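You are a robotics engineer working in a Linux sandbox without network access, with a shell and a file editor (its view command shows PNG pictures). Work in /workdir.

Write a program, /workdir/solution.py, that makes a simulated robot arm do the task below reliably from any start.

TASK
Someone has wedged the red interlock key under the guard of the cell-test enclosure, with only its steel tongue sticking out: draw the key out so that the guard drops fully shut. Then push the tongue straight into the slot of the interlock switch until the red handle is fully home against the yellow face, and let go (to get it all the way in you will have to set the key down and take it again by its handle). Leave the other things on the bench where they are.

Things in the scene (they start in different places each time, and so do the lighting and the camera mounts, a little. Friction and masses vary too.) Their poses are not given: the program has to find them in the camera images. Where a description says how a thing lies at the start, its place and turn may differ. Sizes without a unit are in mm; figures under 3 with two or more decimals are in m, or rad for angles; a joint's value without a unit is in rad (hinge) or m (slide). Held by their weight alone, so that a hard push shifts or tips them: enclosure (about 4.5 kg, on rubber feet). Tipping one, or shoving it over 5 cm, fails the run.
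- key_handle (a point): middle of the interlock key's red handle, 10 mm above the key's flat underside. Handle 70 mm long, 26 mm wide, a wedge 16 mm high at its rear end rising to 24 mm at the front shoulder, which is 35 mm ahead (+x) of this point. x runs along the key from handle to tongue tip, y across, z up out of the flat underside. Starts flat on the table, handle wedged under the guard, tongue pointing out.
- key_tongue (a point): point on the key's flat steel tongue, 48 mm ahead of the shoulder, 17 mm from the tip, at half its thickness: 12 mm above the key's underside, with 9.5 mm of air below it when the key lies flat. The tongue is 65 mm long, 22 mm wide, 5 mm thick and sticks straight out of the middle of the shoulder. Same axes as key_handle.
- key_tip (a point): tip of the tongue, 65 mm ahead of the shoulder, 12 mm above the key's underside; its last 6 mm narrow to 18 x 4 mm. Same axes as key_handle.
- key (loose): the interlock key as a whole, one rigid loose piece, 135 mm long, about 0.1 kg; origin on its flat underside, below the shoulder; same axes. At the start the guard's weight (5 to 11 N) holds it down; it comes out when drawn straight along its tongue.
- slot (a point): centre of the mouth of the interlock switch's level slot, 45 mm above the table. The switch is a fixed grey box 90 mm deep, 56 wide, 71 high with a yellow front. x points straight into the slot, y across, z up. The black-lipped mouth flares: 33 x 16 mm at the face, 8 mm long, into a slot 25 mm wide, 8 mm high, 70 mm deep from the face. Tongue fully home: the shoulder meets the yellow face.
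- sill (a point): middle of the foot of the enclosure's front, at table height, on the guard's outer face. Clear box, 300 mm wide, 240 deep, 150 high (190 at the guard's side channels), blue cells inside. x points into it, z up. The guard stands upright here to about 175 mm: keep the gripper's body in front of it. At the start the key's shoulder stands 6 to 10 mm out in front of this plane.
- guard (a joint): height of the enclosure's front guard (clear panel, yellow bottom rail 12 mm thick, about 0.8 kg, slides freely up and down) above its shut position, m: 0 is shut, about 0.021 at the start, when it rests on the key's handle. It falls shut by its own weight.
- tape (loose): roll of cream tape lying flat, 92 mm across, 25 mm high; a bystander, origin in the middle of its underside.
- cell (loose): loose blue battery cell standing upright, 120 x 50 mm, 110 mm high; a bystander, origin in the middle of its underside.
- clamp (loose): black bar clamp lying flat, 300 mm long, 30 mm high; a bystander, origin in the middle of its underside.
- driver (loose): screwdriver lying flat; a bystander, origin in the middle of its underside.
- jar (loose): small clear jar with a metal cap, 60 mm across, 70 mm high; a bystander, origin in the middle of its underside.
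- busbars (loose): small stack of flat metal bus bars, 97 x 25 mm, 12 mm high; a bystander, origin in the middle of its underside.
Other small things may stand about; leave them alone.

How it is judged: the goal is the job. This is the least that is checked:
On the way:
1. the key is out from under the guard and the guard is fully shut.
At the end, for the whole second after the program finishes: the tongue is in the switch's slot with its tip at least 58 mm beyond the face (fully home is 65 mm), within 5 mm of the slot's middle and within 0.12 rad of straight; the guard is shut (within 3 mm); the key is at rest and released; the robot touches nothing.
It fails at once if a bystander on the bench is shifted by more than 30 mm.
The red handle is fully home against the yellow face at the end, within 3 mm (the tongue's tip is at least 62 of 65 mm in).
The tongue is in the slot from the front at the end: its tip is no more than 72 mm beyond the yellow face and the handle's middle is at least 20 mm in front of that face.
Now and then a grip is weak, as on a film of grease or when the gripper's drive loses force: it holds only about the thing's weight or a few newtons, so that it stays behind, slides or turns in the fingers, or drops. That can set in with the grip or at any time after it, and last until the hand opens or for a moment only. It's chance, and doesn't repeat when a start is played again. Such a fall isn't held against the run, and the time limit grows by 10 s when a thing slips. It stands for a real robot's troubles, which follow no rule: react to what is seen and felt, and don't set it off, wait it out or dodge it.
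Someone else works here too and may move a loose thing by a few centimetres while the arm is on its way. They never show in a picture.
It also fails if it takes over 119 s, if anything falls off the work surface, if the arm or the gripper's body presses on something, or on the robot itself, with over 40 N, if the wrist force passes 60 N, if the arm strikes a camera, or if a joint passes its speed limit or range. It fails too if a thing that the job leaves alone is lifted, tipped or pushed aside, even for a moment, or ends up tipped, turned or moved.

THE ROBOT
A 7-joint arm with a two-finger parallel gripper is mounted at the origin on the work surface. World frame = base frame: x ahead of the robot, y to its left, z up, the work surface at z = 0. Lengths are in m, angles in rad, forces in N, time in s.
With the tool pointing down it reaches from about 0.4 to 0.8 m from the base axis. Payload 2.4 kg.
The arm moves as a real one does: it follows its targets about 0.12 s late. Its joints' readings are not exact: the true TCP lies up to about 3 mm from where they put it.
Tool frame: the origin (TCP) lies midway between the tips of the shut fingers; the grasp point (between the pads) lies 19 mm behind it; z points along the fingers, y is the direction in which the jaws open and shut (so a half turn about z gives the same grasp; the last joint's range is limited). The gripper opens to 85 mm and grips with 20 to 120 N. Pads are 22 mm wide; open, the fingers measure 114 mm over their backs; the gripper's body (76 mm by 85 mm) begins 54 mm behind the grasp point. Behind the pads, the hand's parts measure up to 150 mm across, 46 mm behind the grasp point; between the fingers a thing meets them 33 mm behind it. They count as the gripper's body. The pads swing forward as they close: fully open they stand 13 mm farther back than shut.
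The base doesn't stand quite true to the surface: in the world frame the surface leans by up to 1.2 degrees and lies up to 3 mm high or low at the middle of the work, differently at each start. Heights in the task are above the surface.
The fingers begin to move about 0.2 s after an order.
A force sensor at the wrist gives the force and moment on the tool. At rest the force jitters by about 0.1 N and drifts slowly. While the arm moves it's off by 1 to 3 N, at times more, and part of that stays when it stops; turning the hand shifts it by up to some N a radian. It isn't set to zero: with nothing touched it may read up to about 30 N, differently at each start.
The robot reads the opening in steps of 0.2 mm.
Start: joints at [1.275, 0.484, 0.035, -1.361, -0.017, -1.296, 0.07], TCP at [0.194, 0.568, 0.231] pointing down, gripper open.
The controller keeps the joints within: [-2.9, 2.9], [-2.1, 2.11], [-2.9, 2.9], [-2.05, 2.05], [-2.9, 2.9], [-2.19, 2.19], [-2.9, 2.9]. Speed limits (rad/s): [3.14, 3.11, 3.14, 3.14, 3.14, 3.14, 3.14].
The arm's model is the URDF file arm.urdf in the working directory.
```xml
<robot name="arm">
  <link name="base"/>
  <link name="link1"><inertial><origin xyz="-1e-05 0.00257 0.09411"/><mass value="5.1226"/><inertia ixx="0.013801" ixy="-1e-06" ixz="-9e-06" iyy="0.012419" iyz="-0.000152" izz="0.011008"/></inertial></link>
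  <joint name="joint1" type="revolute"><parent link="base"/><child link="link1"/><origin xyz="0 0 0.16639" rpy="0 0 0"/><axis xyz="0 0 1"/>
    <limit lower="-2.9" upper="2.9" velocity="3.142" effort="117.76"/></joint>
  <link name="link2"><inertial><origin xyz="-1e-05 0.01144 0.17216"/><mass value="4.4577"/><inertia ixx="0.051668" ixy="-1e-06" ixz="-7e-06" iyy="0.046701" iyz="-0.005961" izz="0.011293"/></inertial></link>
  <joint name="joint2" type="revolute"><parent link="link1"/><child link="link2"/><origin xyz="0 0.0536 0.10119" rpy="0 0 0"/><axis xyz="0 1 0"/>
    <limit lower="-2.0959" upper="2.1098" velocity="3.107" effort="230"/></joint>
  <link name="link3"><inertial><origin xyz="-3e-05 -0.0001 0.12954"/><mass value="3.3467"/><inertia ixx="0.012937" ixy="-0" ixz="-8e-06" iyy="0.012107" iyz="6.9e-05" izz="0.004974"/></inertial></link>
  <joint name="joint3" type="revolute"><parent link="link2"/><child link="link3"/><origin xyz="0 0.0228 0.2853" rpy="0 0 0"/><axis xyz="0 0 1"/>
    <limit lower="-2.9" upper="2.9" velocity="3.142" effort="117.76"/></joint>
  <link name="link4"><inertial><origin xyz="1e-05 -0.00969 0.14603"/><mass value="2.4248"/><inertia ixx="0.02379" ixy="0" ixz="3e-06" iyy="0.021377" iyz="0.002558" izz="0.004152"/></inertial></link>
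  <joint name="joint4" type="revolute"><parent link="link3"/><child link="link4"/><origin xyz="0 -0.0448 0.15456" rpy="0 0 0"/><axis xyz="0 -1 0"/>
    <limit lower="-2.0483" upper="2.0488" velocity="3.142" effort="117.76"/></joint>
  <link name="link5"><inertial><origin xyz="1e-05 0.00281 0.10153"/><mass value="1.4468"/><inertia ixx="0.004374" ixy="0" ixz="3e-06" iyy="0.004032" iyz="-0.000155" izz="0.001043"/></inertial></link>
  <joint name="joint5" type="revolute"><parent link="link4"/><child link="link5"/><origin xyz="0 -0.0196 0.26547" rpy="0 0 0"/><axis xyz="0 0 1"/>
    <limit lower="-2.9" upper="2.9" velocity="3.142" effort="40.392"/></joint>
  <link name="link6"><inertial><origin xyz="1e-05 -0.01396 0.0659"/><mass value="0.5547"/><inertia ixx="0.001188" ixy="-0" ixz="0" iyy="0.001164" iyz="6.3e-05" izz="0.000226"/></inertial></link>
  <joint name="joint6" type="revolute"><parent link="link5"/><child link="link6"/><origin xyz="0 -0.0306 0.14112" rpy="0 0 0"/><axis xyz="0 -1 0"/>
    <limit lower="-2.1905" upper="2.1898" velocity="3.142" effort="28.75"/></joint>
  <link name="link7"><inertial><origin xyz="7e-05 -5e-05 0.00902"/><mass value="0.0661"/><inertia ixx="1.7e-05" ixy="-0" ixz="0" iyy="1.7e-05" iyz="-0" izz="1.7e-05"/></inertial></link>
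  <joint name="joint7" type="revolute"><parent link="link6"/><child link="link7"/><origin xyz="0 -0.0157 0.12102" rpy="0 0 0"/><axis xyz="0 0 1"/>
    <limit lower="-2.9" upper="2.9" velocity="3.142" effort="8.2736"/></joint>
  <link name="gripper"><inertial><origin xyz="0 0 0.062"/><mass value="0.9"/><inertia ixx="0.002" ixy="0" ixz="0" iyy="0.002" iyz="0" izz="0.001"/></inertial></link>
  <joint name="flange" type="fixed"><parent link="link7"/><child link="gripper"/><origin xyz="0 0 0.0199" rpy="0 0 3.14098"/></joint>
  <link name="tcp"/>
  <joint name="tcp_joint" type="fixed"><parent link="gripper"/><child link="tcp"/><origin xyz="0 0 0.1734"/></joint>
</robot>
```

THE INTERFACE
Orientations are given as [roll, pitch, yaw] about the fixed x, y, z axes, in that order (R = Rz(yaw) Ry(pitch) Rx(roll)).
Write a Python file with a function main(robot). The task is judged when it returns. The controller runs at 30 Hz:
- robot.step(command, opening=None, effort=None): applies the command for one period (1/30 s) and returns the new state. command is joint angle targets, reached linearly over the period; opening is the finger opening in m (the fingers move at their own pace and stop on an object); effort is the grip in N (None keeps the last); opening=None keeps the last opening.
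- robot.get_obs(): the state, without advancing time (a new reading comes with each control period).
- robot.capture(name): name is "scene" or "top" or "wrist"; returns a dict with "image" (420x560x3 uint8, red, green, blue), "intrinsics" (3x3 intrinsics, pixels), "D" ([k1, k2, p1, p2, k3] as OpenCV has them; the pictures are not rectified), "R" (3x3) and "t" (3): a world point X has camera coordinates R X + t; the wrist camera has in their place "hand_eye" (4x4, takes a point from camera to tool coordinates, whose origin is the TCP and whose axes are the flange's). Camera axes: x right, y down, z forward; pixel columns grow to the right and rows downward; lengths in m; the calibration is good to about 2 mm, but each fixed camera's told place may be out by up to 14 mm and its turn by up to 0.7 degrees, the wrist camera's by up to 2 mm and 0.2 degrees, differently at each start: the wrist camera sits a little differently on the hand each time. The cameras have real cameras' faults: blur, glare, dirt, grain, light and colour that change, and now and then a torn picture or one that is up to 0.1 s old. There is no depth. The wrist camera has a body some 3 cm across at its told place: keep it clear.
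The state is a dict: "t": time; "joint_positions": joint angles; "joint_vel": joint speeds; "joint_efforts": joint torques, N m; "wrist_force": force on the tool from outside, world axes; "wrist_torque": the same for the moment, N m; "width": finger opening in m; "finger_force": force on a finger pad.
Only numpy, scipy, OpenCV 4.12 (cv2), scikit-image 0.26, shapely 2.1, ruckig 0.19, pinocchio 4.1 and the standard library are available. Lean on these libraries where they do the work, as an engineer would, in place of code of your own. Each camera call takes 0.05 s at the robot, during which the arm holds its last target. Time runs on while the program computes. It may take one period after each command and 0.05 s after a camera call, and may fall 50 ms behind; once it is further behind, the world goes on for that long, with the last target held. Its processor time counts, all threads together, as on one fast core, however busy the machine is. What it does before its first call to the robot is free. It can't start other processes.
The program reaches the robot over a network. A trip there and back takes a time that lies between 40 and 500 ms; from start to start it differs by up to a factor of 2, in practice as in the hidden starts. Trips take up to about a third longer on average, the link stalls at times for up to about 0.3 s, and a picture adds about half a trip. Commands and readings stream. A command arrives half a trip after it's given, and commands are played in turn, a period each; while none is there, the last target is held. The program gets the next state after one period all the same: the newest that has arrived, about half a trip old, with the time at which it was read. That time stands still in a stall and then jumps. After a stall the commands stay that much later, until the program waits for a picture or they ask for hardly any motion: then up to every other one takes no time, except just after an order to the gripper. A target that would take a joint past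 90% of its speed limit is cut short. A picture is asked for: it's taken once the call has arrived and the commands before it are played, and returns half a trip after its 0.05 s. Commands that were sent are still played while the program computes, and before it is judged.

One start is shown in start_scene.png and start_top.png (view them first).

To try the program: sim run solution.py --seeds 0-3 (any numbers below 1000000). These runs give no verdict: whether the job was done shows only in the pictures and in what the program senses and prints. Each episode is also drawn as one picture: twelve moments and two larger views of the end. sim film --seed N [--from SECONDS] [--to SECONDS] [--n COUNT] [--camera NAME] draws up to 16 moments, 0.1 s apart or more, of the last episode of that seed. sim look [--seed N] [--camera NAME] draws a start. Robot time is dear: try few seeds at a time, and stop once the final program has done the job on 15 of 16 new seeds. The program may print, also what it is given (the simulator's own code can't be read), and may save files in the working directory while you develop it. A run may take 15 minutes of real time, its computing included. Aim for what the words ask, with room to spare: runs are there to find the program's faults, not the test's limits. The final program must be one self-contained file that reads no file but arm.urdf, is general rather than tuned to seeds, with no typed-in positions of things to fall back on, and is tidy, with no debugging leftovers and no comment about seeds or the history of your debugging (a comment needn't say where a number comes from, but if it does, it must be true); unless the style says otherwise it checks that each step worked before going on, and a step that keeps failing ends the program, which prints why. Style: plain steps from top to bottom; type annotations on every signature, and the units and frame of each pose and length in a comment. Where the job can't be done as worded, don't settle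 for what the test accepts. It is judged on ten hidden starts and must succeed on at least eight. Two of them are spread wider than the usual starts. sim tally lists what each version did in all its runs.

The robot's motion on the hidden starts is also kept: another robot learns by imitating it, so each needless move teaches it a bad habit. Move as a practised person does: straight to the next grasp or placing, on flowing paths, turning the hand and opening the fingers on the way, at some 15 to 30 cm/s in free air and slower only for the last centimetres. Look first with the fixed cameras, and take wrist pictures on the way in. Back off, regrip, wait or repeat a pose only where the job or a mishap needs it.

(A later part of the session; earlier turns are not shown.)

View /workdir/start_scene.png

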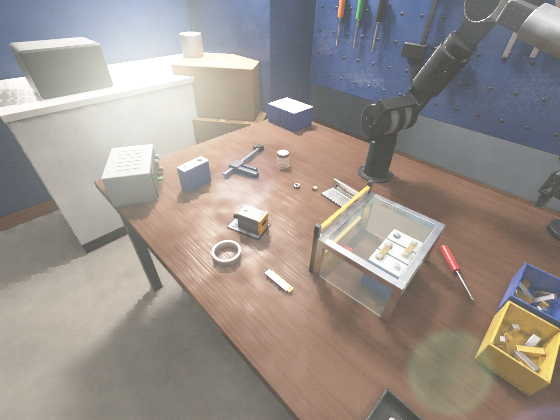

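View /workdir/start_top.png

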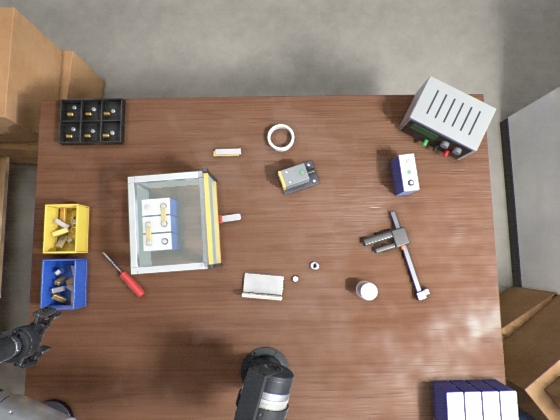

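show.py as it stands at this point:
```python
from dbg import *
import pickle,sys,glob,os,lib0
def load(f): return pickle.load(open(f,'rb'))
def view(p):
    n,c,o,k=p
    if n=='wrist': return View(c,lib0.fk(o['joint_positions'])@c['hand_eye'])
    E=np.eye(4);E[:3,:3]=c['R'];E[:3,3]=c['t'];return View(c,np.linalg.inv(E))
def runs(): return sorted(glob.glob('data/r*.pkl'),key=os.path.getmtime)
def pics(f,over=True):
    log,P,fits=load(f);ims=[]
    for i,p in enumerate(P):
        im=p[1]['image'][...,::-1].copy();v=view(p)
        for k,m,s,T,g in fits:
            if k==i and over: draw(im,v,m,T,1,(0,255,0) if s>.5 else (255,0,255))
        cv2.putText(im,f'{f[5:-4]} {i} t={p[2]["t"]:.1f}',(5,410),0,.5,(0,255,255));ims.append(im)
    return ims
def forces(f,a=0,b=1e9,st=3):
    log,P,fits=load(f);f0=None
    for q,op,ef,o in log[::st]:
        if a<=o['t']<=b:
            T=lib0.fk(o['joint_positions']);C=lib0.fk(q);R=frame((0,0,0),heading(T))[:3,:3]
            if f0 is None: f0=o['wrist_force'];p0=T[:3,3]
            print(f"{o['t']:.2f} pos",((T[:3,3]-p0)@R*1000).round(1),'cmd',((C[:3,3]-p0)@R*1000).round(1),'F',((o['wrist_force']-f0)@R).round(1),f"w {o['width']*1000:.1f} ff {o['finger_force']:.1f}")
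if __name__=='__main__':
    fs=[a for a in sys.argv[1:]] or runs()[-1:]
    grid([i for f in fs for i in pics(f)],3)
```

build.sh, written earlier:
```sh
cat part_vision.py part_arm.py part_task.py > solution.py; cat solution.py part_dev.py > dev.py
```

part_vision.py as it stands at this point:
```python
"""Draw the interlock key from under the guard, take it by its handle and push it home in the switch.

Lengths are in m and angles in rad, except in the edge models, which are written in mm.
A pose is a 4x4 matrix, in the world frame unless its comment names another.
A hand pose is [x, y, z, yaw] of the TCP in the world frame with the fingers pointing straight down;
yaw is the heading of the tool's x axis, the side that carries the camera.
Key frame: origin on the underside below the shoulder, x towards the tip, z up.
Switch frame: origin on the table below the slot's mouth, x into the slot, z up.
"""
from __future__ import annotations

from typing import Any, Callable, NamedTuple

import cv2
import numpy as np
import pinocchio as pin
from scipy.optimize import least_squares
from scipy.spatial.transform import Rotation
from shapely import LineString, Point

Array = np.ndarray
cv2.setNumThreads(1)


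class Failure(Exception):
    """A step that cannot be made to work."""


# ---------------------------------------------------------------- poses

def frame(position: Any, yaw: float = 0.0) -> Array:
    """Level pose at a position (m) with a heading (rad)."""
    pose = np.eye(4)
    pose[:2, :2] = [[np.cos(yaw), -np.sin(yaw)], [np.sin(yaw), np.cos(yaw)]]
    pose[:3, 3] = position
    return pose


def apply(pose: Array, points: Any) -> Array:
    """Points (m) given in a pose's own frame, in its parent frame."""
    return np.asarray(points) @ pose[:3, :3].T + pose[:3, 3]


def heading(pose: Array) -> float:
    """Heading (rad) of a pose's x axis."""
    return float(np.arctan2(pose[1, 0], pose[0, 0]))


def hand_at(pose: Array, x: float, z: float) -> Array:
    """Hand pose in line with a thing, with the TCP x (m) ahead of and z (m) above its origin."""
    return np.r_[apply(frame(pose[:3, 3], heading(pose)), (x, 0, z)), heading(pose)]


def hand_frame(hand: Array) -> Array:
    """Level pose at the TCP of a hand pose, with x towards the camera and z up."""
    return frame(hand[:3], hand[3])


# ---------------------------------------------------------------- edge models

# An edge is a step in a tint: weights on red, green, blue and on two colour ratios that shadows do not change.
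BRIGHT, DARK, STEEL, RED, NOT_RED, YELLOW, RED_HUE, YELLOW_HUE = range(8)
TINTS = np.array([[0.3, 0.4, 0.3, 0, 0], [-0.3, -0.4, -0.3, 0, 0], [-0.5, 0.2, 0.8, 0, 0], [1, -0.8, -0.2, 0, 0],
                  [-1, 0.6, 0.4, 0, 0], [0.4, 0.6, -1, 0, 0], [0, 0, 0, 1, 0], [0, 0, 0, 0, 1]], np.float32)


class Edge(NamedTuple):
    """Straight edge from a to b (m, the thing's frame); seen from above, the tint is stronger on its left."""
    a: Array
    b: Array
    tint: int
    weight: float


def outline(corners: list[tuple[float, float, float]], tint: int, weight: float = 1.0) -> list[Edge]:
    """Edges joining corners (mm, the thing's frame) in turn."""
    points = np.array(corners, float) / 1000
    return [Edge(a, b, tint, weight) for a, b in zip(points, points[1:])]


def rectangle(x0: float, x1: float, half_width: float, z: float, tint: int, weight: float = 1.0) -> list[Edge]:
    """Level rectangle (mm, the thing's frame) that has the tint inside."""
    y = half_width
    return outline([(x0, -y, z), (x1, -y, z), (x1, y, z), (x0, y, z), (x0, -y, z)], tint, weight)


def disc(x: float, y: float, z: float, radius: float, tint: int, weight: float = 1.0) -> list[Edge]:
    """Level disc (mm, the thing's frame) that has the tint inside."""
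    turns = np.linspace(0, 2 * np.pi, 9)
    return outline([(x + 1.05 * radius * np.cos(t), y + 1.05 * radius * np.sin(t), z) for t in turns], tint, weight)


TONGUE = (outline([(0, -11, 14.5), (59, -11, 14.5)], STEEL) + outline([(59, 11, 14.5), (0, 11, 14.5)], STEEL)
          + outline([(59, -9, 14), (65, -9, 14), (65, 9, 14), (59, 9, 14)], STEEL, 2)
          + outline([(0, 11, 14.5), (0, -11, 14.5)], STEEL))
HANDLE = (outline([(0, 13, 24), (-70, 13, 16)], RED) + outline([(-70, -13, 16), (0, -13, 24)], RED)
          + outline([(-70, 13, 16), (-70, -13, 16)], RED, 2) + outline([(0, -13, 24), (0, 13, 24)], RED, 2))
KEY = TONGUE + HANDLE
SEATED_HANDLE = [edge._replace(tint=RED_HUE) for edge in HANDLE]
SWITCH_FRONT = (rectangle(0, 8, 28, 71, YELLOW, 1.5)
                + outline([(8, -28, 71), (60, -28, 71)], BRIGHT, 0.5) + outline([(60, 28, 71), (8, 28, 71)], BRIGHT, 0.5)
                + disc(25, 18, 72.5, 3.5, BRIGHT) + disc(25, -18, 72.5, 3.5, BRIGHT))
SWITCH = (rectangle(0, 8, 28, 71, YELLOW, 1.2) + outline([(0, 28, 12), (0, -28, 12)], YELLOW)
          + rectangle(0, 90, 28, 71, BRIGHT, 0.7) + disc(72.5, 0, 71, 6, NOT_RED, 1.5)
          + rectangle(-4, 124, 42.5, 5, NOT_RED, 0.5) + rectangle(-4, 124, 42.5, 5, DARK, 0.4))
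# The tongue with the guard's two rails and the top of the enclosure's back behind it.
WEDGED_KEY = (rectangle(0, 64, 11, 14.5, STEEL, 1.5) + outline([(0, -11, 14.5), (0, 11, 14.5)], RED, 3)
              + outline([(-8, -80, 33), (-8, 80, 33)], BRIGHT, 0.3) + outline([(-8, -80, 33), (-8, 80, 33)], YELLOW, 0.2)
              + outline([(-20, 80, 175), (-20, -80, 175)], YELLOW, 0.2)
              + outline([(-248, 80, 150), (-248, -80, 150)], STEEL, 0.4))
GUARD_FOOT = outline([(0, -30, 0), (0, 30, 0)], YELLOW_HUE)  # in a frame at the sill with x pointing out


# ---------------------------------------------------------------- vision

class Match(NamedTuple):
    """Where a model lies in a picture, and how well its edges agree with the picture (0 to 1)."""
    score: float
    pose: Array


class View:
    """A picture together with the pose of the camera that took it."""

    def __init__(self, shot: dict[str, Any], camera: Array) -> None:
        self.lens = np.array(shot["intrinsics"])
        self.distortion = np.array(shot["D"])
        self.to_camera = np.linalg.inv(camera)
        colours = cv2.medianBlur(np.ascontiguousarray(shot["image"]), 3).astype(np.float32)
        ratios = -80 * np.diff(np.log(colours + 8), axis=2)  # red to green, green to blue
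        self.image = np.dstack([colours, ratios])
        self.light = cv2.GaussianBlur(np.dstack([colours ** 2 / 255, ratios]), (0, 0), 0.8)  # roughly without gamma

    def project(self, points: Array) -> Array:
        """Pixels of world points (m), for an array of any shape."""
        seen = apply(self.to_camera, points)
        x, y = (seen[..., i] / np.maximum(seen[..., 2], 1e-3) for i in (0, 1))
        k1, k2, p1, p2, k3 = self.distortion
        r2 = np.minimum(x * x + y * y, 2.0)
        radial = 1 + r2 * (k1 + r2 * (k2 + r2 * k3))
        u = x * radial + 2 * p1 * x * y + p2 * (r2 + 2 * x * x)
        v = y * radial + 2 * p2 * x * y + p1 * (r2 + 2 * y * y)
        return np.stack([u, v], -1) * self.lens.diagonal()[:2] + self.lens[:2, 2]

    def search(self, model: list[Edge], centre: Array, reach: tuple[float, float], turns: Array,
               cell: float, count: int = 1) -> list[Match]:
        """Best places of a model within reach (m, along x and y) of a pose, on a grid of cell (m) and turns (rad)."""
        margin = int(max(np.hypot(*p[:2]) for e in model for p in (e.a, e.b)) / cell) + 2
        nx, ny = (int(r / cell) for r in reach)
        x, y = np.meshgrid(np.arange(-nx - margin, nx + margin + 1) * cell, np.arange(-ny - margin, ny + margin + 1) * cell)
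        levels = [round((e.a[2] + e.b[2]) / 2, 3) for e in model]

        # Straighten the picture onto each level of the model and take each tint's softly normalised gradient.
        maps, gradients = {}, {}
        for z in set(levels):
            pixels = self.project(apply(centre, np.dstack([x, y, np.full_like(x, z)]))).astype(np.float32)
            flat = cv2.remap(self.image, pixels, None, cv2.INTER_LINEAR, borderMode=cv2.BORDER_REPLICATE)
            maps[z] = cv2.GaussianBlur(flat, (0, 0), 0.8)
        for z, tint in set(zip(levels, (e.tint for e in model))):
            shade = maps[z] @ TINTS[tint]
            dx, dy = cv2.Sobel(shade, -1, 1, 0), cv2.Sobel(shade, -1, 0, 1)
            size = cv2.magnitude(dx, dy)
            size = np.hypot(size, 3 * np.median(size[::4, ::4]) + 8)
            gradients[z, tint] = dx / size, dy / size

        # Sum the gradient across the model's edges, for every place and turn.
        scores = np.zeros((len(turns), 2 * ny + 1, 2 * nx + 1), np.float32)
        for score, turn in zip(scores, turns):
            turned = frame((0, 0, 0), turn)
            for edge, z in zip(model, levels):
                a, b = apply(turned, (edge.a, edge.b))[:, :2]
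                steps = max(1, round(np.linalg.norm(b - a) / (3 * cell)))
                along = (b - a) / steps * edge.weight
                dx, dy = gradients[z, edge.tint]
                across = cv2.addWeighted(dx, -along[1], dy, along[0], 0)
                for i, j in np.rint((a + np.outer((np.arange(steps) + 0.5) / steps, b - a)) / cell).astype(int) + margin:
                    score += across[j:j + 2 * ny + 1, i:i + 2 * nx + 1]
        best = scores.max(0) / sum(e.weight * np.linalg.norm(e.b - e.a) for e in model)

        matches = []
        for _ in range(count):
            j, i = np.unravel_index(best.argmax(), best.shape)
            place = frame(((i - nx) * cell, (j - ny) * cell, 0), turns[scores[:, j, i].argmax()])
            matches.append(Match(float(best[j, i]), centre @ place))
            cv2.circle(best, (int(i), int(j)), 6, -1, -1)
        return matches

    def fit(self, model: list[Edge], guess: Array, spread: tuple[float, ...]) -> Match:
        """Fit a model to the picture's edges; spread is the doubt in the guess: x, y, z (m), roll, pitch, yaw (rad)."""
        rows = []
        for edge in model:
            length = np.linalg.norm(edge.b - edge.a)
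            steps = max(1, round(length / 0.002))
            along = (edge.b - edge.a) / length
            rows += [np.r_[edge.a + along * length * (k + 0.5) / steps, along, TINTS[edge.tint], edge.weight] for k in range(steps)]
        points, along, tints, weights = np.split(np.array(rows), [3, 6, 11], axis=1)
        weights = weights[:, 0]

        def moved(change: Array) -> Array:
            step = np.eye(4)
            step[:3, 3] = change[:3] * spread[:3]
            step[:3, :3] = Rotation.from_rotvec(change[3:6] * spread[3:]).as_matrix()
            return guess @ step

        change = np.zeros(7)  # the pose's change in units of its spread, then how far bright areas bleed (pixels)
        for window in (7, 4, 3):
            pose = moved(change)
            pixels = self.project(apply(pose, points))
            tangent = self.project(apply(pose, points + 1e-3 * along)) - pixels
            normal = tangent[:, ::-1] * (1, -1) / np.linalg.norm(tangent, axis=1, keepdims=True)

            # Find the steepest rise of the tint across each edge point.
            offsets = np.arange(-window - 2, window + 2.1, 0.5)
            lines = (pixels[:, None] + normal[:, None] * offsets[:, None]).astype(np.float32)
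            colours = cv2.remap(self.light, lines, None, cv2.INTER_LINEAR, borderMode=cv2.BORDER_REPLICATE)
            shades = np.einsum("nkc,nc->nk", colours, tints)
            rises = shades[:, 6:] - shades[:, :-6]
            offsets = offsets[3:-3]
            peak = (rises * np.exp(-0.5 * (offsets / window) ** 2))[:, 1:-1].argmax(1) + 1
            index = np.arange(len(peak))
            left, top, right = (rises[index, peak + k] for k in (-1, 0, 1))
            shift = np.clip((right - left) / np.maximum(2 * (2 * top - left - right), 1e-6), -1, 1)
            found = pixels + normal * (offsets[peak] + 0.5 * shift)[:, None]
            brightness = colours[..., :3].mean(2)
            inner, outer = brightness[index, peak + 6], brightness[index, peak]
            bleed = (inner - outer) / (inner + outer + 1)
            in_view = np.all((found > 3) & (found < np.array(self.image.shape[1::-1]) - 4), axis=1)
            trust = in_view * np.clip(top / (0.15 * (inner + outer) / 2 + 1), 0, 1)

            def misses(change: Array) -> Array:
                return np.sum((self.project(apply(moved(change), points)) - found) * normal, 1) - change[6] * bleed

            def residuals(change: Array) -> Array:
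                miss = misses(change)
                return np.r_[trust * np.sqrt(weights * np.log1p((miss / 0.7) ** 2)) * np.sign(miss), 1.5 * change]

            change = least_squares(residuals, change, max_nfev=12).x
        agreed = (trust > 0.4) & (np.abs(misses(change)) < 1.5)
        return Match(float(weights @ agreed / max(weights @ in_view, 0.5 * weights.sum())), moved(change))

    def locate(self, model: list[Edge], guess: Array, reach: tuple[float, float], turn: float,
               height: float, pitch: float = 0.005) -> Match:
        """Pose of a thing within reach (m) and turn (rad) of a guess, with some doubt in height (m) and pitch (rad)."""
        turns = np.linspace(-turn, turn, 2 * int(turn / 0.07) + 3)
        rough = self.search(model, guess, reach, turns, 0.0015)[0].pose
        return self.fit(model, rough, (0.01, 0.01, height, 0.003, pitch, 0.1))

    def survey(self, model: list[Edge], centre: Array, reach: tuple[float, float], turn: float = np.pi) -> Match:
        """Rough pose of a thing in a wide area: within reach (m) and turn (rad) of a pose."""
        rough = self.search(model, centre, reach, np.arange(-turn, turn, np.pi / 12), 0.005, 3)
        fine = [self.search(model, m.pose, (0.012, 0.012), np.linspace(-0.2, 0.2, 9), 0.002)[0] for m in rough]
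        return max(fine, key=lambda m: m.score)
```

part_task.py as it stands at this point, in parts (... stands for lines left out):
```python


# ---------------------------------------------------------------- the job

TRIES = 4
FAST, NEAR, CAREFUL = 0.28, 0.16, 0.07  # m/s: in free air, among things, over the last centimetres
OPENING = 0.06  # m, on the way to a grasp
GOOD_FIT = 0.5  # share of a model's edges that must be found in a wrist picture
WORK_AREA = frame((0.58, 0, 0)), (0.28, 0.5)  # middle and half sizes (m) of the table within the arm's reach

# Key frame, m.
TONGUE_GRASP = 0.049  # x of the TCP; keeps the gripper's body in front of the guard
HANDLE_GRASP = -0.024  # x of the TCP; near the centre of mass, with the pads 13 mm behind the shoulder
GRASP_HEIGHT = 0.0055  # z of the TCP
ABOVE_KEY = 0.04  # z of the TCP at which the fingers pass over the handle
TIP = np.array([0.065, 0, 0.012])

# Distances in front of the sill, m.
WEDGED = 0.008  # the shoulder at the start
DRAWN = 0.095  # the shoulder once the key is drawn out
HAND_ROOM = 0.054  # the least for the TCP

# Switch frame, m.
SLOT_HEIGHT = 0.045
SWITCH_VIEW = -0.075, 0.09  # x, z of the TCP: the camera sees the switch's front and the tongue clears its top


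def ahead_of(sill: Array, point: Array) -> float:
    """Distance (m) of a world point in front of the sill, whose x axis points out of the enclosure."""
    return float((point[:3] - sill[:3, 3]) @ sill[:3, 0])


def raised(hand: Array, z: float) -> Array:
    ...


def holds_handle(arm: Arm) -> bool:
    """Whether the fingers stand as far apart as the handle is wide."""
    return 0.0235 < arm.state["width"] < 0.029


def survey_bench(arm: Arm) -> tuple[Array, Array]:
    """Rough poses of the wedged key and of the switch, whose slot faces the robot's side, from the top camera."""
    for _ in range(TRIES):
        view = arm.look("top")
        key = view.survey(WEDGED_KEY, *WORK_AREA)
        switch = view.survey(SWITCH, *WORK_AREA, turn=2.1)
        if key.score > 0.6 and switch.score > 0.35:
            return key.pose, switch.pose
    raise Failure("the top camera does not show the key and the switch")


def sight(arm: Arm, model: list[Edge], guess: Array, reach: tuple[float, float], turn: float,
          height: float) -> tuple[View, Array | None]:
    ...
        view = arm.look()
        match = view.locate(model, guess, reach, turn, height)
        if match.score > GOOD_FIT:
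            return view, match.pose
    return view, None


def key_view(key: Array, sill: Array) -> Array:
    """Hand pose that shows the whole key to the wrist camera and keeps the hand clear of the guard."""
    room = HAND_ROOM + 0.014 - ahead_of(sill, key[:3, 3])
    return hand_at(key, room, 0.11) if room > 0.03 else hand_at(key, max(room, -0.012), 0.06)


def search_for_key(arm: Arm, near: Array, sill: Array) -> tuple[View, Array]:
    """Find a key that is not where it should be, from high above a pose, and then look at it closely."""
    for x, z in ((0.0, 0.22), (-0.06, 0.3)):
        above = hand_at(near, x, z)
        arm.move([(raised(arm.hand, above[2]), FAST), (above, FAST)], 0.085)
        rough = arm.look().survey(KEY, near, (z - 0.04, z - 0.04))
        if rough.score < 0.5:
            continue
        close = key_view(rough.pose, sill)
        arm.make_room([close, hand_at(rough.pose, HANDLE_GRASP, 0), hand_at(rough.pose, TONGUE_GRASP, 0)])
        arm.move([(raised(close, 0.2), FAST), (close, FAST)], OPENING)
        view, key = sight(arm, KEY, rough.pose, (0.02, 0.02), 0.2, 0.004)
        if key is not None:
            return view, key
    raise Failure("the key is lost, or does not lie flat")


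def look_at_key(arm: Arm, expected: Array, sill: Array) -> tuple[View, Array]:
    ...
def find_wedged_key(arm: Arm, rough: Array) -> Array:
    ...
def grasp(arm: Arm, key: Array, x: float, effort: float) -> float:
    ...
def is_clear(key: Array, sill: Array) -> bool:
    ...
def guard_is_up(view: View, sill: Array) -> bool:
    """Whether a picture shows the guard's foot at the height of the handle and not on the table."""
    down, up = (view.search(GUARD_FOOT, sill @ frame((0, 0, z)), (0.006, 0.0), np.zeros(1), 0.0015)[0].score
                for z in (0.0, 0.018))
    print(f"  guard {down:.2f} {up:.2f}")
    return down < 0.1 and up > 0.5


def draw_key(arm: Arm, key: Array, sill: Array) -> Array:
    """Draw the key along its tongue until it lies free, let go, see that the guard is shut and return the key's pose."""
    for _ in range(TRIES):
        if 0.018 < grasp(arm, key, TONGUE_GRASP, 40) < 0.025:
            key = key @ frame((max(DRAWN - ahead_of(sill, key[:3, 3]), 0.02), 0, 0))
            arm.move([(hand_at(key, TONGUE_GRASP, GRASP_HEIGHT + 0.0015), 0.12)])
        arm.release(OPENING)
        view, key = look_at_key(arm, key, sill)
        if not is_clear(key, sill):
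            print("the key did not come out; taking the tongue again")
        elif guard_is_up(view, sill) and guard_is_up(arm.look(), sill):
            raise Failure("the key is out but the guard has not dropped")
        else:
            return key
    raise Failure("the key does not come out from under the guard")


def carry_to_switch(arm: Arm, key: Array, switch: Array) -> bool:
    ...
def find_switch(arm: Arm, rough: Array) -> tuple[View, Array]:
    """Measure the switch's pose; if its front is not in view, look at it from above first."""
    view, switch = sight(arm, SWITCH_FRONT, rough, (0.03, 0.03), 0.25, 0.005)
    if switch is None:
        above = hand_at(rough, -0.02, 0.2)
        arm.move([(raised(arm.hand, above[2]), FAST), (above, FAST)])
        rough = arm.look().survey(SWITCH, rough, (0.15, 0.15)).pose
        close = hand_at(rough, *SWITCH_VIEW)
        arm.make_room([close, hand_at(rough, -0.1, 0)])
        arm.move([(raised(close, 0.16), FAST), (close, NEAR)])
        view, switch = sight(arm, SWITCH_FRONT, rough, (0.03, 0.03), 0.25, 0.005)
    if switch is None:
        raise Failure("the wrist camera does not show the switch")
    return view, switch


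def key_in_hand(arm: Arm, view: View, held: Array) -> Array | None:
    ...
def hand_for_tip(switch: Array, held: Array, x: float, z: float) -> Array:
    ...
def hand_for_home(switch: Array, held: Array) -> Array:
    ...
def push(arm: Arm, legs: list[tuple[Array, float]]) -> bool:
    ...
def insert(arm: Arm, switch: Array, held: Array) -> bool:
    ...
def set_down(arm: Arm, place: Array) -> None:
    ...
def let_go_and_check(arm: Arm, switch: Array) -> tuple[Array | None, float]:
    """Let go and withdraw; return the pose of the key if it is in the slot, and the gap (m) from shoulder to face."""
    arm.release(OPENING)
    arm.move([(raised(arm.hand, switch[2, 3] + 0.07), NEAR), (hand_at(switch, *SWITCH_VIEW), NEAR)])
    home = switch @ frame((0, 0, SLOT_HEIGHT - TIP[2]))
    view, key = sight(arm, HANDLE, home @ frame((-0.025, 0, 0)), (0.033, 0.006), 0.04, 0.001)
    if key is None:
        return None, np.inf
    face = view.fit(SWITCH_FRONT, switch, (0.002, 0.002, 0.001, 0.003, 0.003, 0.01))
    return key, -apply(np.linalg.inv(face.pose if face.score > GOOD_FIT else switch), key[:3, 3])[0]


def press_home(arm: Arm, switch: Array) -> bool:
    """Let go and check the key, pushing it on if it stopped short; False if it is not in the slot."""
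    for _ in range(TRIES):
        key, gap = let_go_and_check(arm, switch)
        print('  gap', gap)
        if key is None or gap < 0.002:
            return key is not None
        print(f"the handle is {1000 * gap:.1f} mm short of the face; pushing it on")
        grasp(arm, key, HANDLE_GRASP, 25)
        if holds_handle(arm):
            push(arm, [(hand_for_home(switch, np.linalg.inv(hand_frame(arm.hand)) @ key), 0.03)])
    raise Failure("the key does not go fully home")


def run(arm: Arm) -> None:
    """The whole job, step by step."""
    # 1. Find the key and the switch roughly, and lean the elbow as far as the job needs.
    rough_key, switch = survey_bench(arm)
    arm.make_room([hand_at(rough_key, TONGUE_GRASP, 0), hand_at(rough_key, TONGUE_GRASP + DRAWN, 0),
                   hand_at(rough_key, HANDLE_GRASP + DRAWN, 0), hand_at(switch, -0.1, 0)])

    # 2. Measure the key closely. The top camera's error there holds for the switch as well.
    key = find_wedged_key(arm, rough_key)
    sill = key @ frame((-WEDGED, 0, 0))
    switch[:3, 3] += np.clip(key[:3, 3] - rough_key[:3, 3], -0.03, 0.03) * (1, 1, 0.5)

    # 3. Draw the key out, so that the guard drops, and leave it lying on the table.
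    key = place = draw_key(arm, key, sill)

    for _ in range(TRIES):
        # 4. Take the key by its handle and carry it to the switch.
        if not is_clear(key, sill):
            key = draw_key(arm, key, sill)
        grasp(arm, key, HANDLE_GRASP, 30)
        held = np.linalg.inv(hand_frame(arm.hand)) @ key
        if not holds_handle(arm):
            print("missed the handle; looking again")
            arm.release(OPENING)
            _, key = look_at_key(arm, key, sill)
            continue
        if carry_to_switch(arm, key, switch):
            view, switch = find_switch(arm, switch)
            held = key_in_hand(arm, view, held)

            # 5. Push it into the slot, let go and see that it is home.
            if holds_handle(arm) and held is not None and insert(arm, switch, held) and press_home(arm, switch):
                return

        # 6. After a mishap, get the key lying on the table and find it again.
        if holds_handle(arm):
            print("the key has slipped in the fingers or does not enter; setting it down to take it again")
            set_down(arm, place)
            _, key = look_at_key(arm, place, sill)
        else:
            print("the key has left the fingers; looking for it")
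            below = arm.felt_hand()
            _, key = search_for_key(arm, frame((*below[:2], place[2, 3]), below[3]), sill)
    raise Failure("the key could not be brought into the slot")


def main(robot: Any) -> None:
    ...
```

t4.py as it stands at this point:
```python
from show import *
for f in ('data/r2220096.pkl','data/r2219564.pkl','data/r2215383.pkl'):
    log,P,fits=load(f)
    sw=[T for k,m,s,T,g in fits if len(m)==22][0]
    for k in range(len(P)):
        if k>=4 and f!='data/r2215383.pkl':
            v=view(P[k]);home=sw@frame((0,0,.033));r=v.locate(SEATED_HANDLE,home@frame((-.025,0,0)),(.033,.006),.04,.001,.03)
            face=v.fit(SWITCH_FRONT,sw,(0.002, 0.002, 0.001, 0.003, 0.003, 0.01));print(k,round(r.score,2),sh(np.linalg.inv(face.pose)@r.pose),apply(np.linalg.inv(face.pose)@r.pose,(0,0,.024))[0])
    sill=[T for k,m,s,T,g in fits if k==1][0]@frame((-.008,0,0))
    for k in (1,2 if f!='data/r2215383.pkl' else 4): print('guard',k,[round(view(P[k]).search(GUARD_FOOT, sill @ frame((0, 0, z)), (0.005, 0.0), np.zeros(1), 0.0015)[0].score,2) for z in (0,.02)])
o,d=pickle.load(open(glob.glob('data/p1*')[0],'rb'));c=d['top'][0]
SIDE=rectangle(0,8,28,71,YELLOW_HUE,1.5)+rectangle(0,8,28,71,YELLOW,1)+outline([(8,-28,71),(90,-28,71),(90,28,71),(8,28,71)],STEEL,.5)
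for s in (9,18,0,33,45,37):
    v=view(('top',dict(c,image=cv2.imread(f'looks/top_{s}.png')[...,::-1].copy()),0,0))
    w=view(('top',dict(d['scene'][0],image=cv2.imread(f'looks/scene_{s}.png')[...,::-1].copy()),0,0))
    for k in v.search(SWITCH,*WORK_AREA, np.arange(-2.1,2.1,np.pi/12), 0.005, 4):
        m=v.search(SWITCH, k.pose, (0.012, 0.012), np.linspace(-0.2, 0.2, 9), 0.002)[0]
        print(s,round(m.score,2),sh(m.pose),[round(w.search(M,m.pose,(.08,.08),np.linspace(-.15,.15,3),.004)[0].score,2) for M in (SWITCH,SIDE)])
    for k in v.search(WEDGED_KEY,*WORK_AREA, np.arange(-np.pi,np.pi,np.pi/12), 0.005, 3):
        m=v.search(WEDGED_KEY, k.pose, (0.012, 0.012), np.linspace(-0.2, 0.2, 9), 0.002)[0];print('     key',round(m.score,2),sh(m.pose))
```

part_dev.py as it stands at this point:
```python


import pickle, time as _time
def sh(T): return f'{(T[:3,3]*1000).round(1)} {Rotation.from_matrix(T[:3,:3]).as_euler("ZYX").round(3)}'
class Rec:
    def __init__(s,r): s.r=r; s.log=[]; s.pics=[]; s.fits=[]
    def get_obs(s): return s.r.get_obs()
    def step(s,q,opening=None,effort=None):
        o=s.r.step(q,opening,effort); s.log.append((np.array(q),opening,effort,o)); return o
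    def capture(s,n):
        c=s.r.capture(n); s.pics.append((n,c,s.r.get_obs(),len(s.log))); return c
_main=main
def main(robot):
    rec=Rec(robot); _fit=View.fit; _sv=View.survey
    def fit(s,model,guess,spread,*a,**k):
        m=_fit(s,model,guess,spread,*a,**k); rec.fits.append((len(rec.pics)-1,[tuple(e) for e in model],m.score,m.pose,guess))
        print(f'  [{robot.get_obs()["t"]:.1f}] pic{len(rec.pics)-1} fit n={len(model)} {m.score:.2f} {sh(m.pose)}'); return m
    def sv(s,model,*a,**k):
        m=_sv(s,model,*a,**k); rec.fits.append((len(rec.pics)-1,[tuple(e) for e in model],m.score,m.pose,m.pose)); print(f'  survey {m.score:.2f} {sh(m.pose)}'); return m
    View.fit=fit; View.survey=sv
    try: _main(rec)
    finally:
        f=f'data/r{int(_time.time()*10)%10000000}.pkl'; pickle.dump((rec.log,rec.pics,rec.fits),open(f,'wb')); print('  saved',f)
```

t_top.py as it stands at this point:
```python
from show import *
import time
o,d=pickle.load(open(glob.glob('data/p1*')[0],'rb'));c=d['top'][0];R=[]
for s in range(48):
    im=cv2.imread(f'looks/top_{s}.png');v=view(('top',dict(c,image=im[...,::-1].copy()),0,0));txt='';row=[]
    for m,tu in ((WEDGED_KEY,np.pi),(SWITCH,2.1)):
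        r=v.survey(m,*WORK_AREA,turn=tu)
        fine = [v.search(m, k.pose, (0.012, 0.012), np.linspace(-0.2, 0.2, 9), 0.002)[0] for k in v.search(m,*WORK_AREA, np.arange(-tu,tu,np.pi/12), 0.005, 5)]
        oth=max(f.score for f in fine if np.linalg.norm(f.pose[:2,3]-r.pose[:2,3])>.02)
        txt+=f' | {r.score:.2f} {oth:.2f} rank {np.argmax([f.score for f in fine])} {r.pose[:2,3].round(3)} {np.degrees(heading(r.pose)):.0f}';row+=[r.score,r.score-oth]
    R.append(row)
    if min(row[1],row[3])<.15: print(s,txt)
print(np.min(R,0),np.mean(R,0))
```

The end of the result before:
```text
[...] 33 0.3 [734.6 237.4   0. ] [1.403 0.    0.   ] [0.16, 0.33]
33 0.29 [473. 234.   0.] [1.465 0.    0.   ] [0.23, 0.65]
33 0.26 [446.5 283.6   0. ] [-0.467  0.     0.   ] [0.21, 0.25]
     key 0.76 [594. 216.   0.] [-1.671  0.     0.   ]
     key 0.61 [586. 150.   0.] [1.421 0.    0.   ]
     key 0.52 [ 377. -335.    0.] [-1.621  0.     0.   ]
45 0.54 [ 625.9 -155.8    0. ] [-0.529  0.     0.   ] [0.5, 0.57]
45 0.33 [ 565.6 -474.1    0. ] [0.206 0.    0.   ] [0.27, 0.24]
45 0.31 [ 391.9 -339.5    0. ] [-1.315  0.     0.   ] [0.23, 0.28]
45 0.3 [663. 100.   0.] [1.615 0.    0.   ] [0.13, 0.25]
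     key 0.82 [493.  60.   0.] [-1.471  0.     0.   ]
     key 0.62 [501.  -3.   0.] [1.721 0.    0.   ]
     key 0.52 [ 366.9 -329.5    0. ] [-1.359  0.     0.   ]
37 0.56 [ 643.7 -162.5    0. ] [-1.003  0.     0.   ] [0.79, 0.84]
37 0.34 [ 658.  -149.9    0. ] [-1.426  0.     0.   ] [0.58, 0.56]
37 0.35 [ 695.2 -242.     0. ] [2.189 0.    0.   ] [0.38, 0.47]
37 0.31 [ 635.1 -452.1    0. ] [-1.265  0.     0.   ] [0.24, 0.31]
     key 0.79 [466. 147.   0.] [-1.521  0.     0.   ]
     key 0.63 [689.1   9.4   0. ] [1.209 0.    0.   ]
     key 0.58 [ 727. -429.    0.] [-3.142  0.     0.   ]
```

```bash
cd /workdir; python - <<'E'
s=open('part_vision.py').read()
a=s.index('# The tongue with the guard');b=s.index('GUARD_FOOT')
s=s[:a]+'''# The guard's top rail and the top of the enclosure's back, in the frame of the wedged key.
ENCLOSURE = (outline([(-20, 80, 175), (-20, -80, 175)], YELLOW, 0.2) + outline([(-8, -80, 175), (-8, 80, 175)], YELLOW, 0.1)
             + outline([(-248, 80, 150), (-248, -80, 150)], STEEL, 0.4))
WEDGED_KEY = (rectangle(0, 64, 11, 14.5, STEEL, 1.2) + rectangle(0, 64, 11, 14.5, BRIGHT, 0.7)
              + outline([(0, -11, 14.5), (0, 11, 14.5)], RED, 3) + outline([(-8, -80, 33), (-8, 80, 33)], BRIGHT, 0.3)
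              + outline([(-8, -80, 33), (-8, 80, 33)], YELLOW, 0.2) + ENCLOSURE)
'''+s[b:]
s=s.replace("turn: float = np.pi) -> Match:","turn: float = np.pi) -> list[Match]:").replace('"""Rough pose of a thing in a wide area:','"""Likely rough poses of a thing, best first, in a wide area:').replace("0.005, 3)","0.005, 4)")
s=s.replace("return max(fine, key=lambda m: m.score)","return sorted(fine, key=lambda m: -m.score)").replace("(int(i), int(j)), 6, -1, -1)","(int(i), int(j)), 10, -1, -1)")
open('part_vision.py','w').write(s)

s=open('part_task.py').read()
a=s.index('def survey_bench');b=s.index('def key_view')
s=s[:a]+'''def pick(arm: Arm, matches: list[Match], model: list[Edge]) -> Match:
    """The best of the top camera's matches; on a close call the scene camera, looking for a model, has its say."""
    if matches[0].score - matches[1].score > 0.12:
        return matches[0]
    view = arm.look("scene")
    return max(matches, key=lambda m: m.score + 0.5 * view.search(model, m.pose, (0.06, 0.06), np.zeros(1), 0.004)[0].score)


def survey_bench(arm: Arm) -> tuple[Array, Array]:
    """Rough poses of the wedged key and of the switch, whose slot faces the robot's side, from the fixed cameras."""
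    for _ in range(TRIES):
        view = arm.look("top")
        key = pick(arm, view.survey(WEDGED_KEY, *WORK_AREA), ENCLOSURE)
        switch = pick(arm, view.survey(SWITCH, *WORK_AREA, turn=2.1), SWITCH)
        if key.score > 0.4 and switch.score > 0.2:
            return key.pose, switch.pose
    raise Failure("the top camera does not show the key and the switch")


def sight(arm: Arm, model: list[Edge], guess: Array, reach: tuple[float, float], turn: float,
          height: float, pitch: float = 0.005) -> tuple[View, Array | None]:
    """Wrist picture and the pose of a thing in it (see View.locate); one poor picture is taken again."""
    for _ in range(2):
        view = arm.look()
        match = view.locate(model, guess, reach, turn, height, pitch)
        if match.score > GOOD_FIT:
            return view, match.pose
    return view, None


'''+s[b:]
s=s.replace("(z - 0.04, z - 0.04))\n","(z - 0.04, z - 0.04))[0]\n").replace("(0.15, 0.15)).pose","(0.15, 0.15))[0].pose")
s=s.replace("(0.006, 0.0), np.zeros(1)","(0.005, 0.0), np.zeros(1)").replace("(0.0, 0.018)","(0.0, 0.02)").replace("down < 0.1 and up > 0.5","down < 0.2 and up > 0.5")
s=s.replace("sight(arm, HANDLE, home @ frame((-0.025, 0, 0)), (0.033, 0.006), 0.04, 0.001)","sight(arm, SEATED_HANDLE, home @ frame((-0.025, 0, 0)), (0.033, 0.006), 0.04, 0.001, 0.03)")
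s=s.replace("else switch), key[:3, 3])[0]","else switch) @ key, (0, 0, TIP[2]))[0]")
a=s.index('def press_home');b=s.index('def run(')
s=s[:a]+'''def press_home(arm: Arm, switch: Array) -> bool:
    """Let go and check the key, pushing it on if it stopped short; False if it is not in the slot."""
    key, gap = let_go_and_check(arm, switch)
    print('  gap', gap)
    for _ in range(TRIES):
        if key is None or gap < HOME_GAP:
            return key is not None
        print(f"the handle is {1000 * gap:.1f} mm short of the face; pushing it on")
        grasp(arm, key, HANDLE_GRASP, HANDLE_GRIP)
        if holds_handle(arm):
            push(arm, [(hand_for_home(switch, np.linalg.inv(hand_frame(arm.hand)) @ key), 0.03)])
        key, gap = let_go_and_check(arm, switch)
    if gap >= HOME_GAP:
        raise Failure("the key does not go fully home")
    return True


'''+s[b:]
s=s.replace("SLOT_HEIGHT = 0.045\n","SLOT_HEIGHT = 0.045\nHOME_GAP = 0.002  # the most that the shoulder may seem to stand off the face\n").replace("GOOD_FIT = 0.5","TONGUE_GRIP, HANDLE_GRIP = 40.0, 30.0  # N\nGOOD_FIT = 0.5").replace("TONGUE_GRASP, 40)","TONGUE_GRASP, TONGUE_GRIP)").replace("HANDLE_GRASP, 30)","HANDLE_GRASP, HANDLE_GRIP)")
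open('part_task.py','w').write(s)
s=open('part_dev.py').read()
s=s.replace("m=_sv(s,model,*a,**k);","ms=_sv(s,model,*a,**k); m=ms[0];").replace("""print(f'  survey {m.score:.2f} {sh(m.pose)}'); return m""","""print(f'  survey {m.score:.2f} {ms[1].score:.2f} {sh(m.pose)}'); return ms""")
open('part_dev.py','w').write(s)
E
sh build.sh; cat > t_top.py <<'E'
from show import *
o,d=pickle.load(open(glob.glob('data/p1*')[0],'rb'));c=d['top'][0];R=[]
for s in range(48):
    im=cv2.imread(f'looks/top_{s}.png');v=view(('top',dict(c,image=im[...,::-1].copy()),0,0));txt='';row=[]
    for m,tu,m2 in ((WEDGED_KEY,np.pi,ENCLOSURE),(SWITCH,2.1,SWITCH)):
        r,o=(ms:=v.survey(m,*WORK_AREA,turn=tu))[:2]
        txt+=f' | {r.score:.2f} {o.score:.2f} {r.pose[:2,3].round(3)} {np.degrees(heading(r.pose)):.0f}';row+=[r.score,r.score-o.score]
        if s in(9,18,0,33):
            w=view(('top',dict(d['scene'][0],image=cv2.imread(f'looks/scene_{s}.png')[...,::-1].copy()),0,0))
            print('  ',s,[(round(k.score,2),round(w.search(m2,k.pose,(.08,.08),np.zeros(1),.004)[0].score,2)) for k in ms])
    R.append(row)
    if min(row[1],row[3])<.13: print(s,txt)
print(np.min(R,0),np.mean(R,0))
E
python t_top.py;  sim run dev.py --seeds 9,6,11,15,39,37 ; python show.py $(ls -t data/r*.pkl | head -6)
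```

```text
   0 [(0.79, 0.96), (0.62, 0.54), (0.57, 0.24), (0.51, 0.31)]
   0 [(0.54, 0.57), (0.34, 0.22), (0.34, 0.27), (0.3, 0.18)]
   9 [(0.71, 0.99), (0.59, 0.19), (0.53, 0.47), (0.44, 0.2)]
   9 [(0.33, 0.72), (0.29, 0.36), (0.25, 0.24), (0.22, 0.18)]
9  | 0.71 0.59 [0.485 0.197] -84 | 0.33 0.29 [ 0.517 -0.253] -72
11  | 0.75 0.62 [0.555 0.227] -102 | 0.60 0.33 [ 0.439 -0.302] -33
   18 [(0.7, 0.99), (0.63, 0.36), (0.58, 0.24), (0.54, 0.4)]
   18 [(0.39, 0.67), (0.37, 0.28), (0.25, 0.27), (0.19, 0.29)]
18  | 0.70 0.63 [0.481 0.086] -99 | 0.39 0.37 [ 0.446 -0.171] -21
21  | 0.75 0.65 [0.517 0.203] -102 | 0.75 0.34 [ 0.493 -0.191] -12
   33 [(0.79, 0.93), (0.63, 0.2), (0.58, 0.19), (0.48, 0.34)]
   33 [(0.55, 0.68), (0.3, 0.16), (0.29, 0.23), (0.26, 0.11)]
43  | 0.78 0.66 [0.713 0.122] -84 | 0.77 0.42 [ 0.523 -0.166] -60
[0.69882272 0.07208921 0.3334552  0.01848078] [0.82302116 0.19381244 0.66226787 0.30606087]
seed 9: ran (49.66 s, 0.76 s of it while the program computed)
  peaks (forces smoothed over 0.04 s; joint_speed as a share of its limit): {'wrist_N': 10.51, 'joint_speed': 0.42}
  printed:
      survey 0.72 0.59 [509.4 184.1   0. ] [-1.459  0.     0.   ]
      survey 0.32 0.28 [ 538.7 -269.6    0. ] [-1.265  0.     0.   ]
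      [5.7] pic2 fit n=10 0.70 [492.6 181.5   0. ] [-1.378 -0.003 -0.   ]
      [12.0] pic3 fit n=10 0.42 [493.2 180.2   0.5] [-1.414 -0.004 -0.   ]
      [13.0] pic4 fit n=10 0.35 [493.  180.    0.7] [-1.41  -0.003 -0.   ]
      survey 0.77 0.45 [492.6 181.5   0. ] [-1.428 -0.003 -0.   ]
      [17.0] pic6 fit n=10 0.72 [491.8 181.6  -0.7] [-1.413e+00 -4.000e-03 -1.000e-03]
    the key did not come out; taking the tongue again
      [23.3] pic7 fit n=10 0.92 [503.4  96.4  -2.3] [-1.419e+00 -1.000e-03 -1.000e-03]
      guard 0.73 0.20
      [28.4] pic8 fit n=22 0.72 [ 5.263e+02 -2.792e+02 -5.000e-01] [-1.31  0.   -0.  ]
      [28.5] pic8 fit n=10 1.00 [ 505.5 -223.3   84.1] [-1.265e+00  2.300e-02 -1.000e-03]
      held [23.8 -1.1 -6.1] [-0.001  0.023 -0.001]
      [34.1] pic9 fit n=4 0.32 [ 525.8 -277.8   32.7] [-1.319  0.002 -0.   ]
      [35.2] pic10 fit n=4 0.43 [ 525.8 -277.8   33.1] [-1.316  0.009 -0.   ]
      gap inf
    the key has left the fingers; looking for it
      survey 0.53 0.53 [ 504.7 -206.3   -2.3] [-1.26  0.    0.  ]
      [39.4] pic12 fit n=10 0.20 [ 498.5 -203.    -3.6] [-1.313  0.     0.   ]
      [40.2] pic13 fit n=10 0.20 [ 499.  -203.9   -1.8] [-1.317 -0.    -0.   ]
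      survey 0.58 0.50 [ 508.4 -212.5   -2.3] [1.831 0.    0.   ]
      [47.0] pic15 fit n=10 0.24 [ 514.4 -213.2   -2.3] [ 1.869  0.    -0.   ]
      [48.1] pic16 fit n=10 0.24 [ 514.3 -212.6   -2.5] [ 1.873  0.    -0.   ]
    stopped: the key is lost, or does not lie flat
      saved data/r2223431.pkl
seed 6: ran (22.8 s, 0.68 s of it while the program computed)
  peaks (forces smoothed over 0.04 s; joint_speed as a share of its limit): {'wrist_N': 12.81, 'joint_speed': 0.3}
  printed:
      survey 0.86 0.61 [479. 228.   0.] [-1.621  0.     0.   ]
      survey 0.61 0.36 [ 436.9 -189.5    0. ] [-1.265  0.     0.   ]
      [4.9] pic1 fit n=10 0.87 [487.9 233.1   6. ] [-1.678  0.008  0.   ]
      [10.8] pic2 fit n=10 0.99 [477.2 147.9   3.4] [-1.682  0.019  0.   ]
      guard 0.75 0.16
      [15.7] pic3 fit n=22 0.63 [ 439.6 -189.1    3.8] [-1.303  0.    -0.   ]
      [15.8] pic3 fit n=10 0.99 [ 429.4 -136.2   87.8] [-1.264  0.024 -0.   ]
      held [24.  -1.  -5.7] [ 0.001  0.024 -0.   ]
      [21.3] pic4 fit n=4 0.87 [ 438.7 -188.9   37. ] [-1.303e+00 -4.600e-02 -1.000e-03]
      [21.3] pic4 fit n=22 0.83 [ 438.3 -189.2    4. ] [-1.308e+00  1.000e-03  0.000e+00]
      gap 0.0007322662435629495
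    done: the key is home in the switch and the guard is shut
      saved data/r2222316.pkl
seed 11: ran (25.84 s, 0.67 s of it while the program computed)
  peaks (forces smoothed over 0.04 s; joint_speed as a share of its limit): {'wrist_N': 11.33, 'joint_speed': 0.42}
  printed:
      survey 0.80 0.63 [547.6 228.6   0. ] [-1.783  0.     0.   ]
      survey 0.42 0.29 [ 440.2 -308.     0. ] [-0.579  0.     0.   ]
      [5.6] pic1 fit n=10 0.80 [569.8 229.3  -4.9] [-1.862  0.003  0.   ]
      [12.3] pic2 fit n=10 0.86 [546.  152.1  -5.7] [-1.876  0.01   0.   ]
      guard 0.82 0.07
      [18.1] pic3 fit n=22 0.63 [ 453.5 -310.5   -4.5] [-0.583 -0.    -0.   ]
      [18.2] pic3 fit n=10 1.00 [ 419.1 -280.6   81. ] [-0.578  0.017  0.001]
      held [24.4 -0.9 -6.8] [0.002 0.017 0.001]
      [24.2] pic4 fit n=4 0.99 [ 453.  -310.8   28.6] [-0.588 -0.06  -0.   ]
      [24.2] pic4 fit n=22 0.93 [ 452.6 -310.5   -4. ] [-0.589 -0.    -0.   ]
      gap 0.00021340915096986466
    done: the key is home in the switch and the guard is shut
      saved data/r2222356.pkl
seed 15: ran (35.58 s, 0.53 s of it while the program computed)
  peaks (forces smoothed over 0.04 s; joint_speed as a share of its limit): {'wrist_N': 37.92, 'joint_speed': 0.43}
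  printed:
      survey 0.84 0.63 [549.2  76.6   0. ] [-1.733  0.     0.   ]
      survey 0.64 0.39 [582.2 -67.8   0. ] [-0.641  0.     0.   ]
      [5.0] pic1 fit n=10 0.76 [555.5  68.3   3.2] [-1.809  0.006  0.   ]
      [11.5] pic2 fit n=10 0.86 [556.5  67.9   1. ] [-1.789  0.005  0.   ]
    the key did not come out; taking the tongue again
      [17.6] pic3 fit n=10 0.83 [557.7  67.5   0.9] [-1.771  0.006 -0.   ]
    the key did not come out; taking the tongue again
      [23.5] pic4 fit n=10 0.99 [540.1 -15.9  -1.6] [-1.738  0.02   0.   ]
      guard 0.88 -0.04
      [28.3] pic5 fit n=22 0.62 [585.3 -77.1  -4. ] [-0.705  0.001 -0.   ]
      [28.3] pic5 fit n=10 0.95 [549.2 -44.9  85.7] [-0.655  0.029  0.   ]
      held [24.6  1.2 -6.7] [-0.014  0.029  0.   ]
      [34.0] pic6 fit n=4 0.97 [584.9 -77.8  29.7] [-0.704 -0.046  0.   ]
      [34.0] pic6 fit n=22 0.88 [585.9 -77.2  -3.8] [-0.708  0.001 -0.   ]
      gap 0.0009743323703816657
    done: the key is home in the switch and the guard is shut
      saved data/r2223566.pkl
seed 39: ran (24.36 s, 0.5 s of it while the program computed)
  peaks (forces smoothed over 0.04 s; joint_speed as a share of its limit): {'wrist_N': 24.38, 'joint_speed': 0.38}
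  printed:
      survey 0.87 0.63 [439. 288.   0.] [-1.671  0.     0.   ]
      survey 0.62 0.38 [ 547.7 -130.7    0. ] [-1.053  0.     0.   ]
      [5.1] pic1 fit n=10 0.76 [439.5 289.2   8.2] [-1.729  0.006  0.   ]
      [11.6] pic2 fit n=10 0.81 [425.  204.9   5.6] [-1.738  0.012  0.   ]
      guard 0.94 -0.03
      [16.8] pic3 fit n=22 0.62 [ 541.8 -133.7   -2.9] [-1.084e+00  1.000e-03  0.000e+00]
      [16.9] pic3 fit n=10 0.93 [521.7 -85.1  86.8] [-1.049e+00  5.000e-03  1.000e-03]
      held [23.2 -0.9 -7.4] [0.003 0.005 0.001]
      [22.7] pic4 fit n=4 0.95 [ 541.1 -133.7   30.5] [-1.085 -0.046  0.   ]
      [22.7] pic4 fit n=22 0.92 [ 541.7 -134.2   -2.8] [-1.088e+00  1.000e-03  0.000e+00]
      gap 0.0012390773356913236
    done: the key is home in the switch and the guard is shut
      saved data/r2222890.pkl
seed 37: ran (47.22 s, 0.65 s of it while the program computed)
  peaks (forces smoothed over 0.04 s; joint_speed as a share of its limit): {'wrist_N': 46.48, 'joint_speed': 0.43}
  printed:
      survey 0.80 0.64 [488. 147.   0.] [-1.471  0.     0.   ]
      survey 0.56 0.33 [ 666.  -156.7    0. ] [-1.003  0.     0.   ]
      [4.9] pic1 fit n=10 0.57 [488.6 144.1   5.6] [-1.624e+00 -0.000e+00 -1.000e-03]
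      [10.0] pic2 fit n=10 0.44 [488.1 136.8   7.8] [-1.621e+00  3.000e-03 -1.000e-03]
      [11.0] pic3 fit n=10 0.60 [487.4 145.7  -1.3] [-1.608e+00 -9.000e-03 -1.000e-03]
    the key did not come out; taking the tongue again
      [17.4] pic4 fit n=10 0.76 [483.1  59.1  -3.6] [-1.604e+00 -1.000e-02 -1.000e-03]
      guard 0.94 -0.00
      [22.2] pic5 fit n=22 0.61 [ 657.6 -161.3   -2.7] [-1.048  0.     0.   ]
      [22.3] pic5 fit n=10 0.66 [ 640.7 -119.    84.5] [-1.007e+00  3.600e-02 -1.000e-03]
      held [27.1 -0.  -8.6] [-0.005  0.036 -0.001]
      [27.9] pic6 fit n=4 0.35 [ 655.9 -160.7   30.6] [-1.043  0.003 -0.   ]
      [28.7] pic7 fit n=4 0.36 [ 656.  -161.    30.6] [-1.041  0.002 -0.   ]
      gap inf
    the key has left the fingers; looking for it
      survey 0.50 0.45 [ 650.3 -152.9   -3.6] [2.043 0.    0.   ]
      [34.8] pic9 fit n=10 0.27 [ 654.5 -161.3   -5. ] [2.1 0.  0. ]
      [35.8] pic10 fit n=10 0.27 [ 654.6 -161.3   -5. ] [2.101 0.    0.   ]
      survey 0.52 0.47 [ 652.8 -157.2   -3.6] [2.043 0.    0.   ]
      [44.8] pic12 fit n=10 0.28 [ 654.2 -161.1   -5.5] [2.1 0.  0. ]
      [45.7] pic13 fit n=10 0.28 [ 654.  -160.8   -6.4] [2.1 0.  0. ]
    stopped: the key is lost, or does not lie flat
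      saved data/r2223495.pkl
seed 6 drawn, picture: /workdir/pics/film_13_6.png
seed 9 drawn, picture: /workdir/pics/film_13_9.png
seed 11 drawn, picture: /workdir/pics/film_13_11.png
seed 15 drawn, picture: /workdir/pics/film_13_15.png
seed 37 drawn, picture: /workdir/pics/film_13_37.png
seed 39 drawn, picture: /workdir/pics/film_13_39.png
6 run
```

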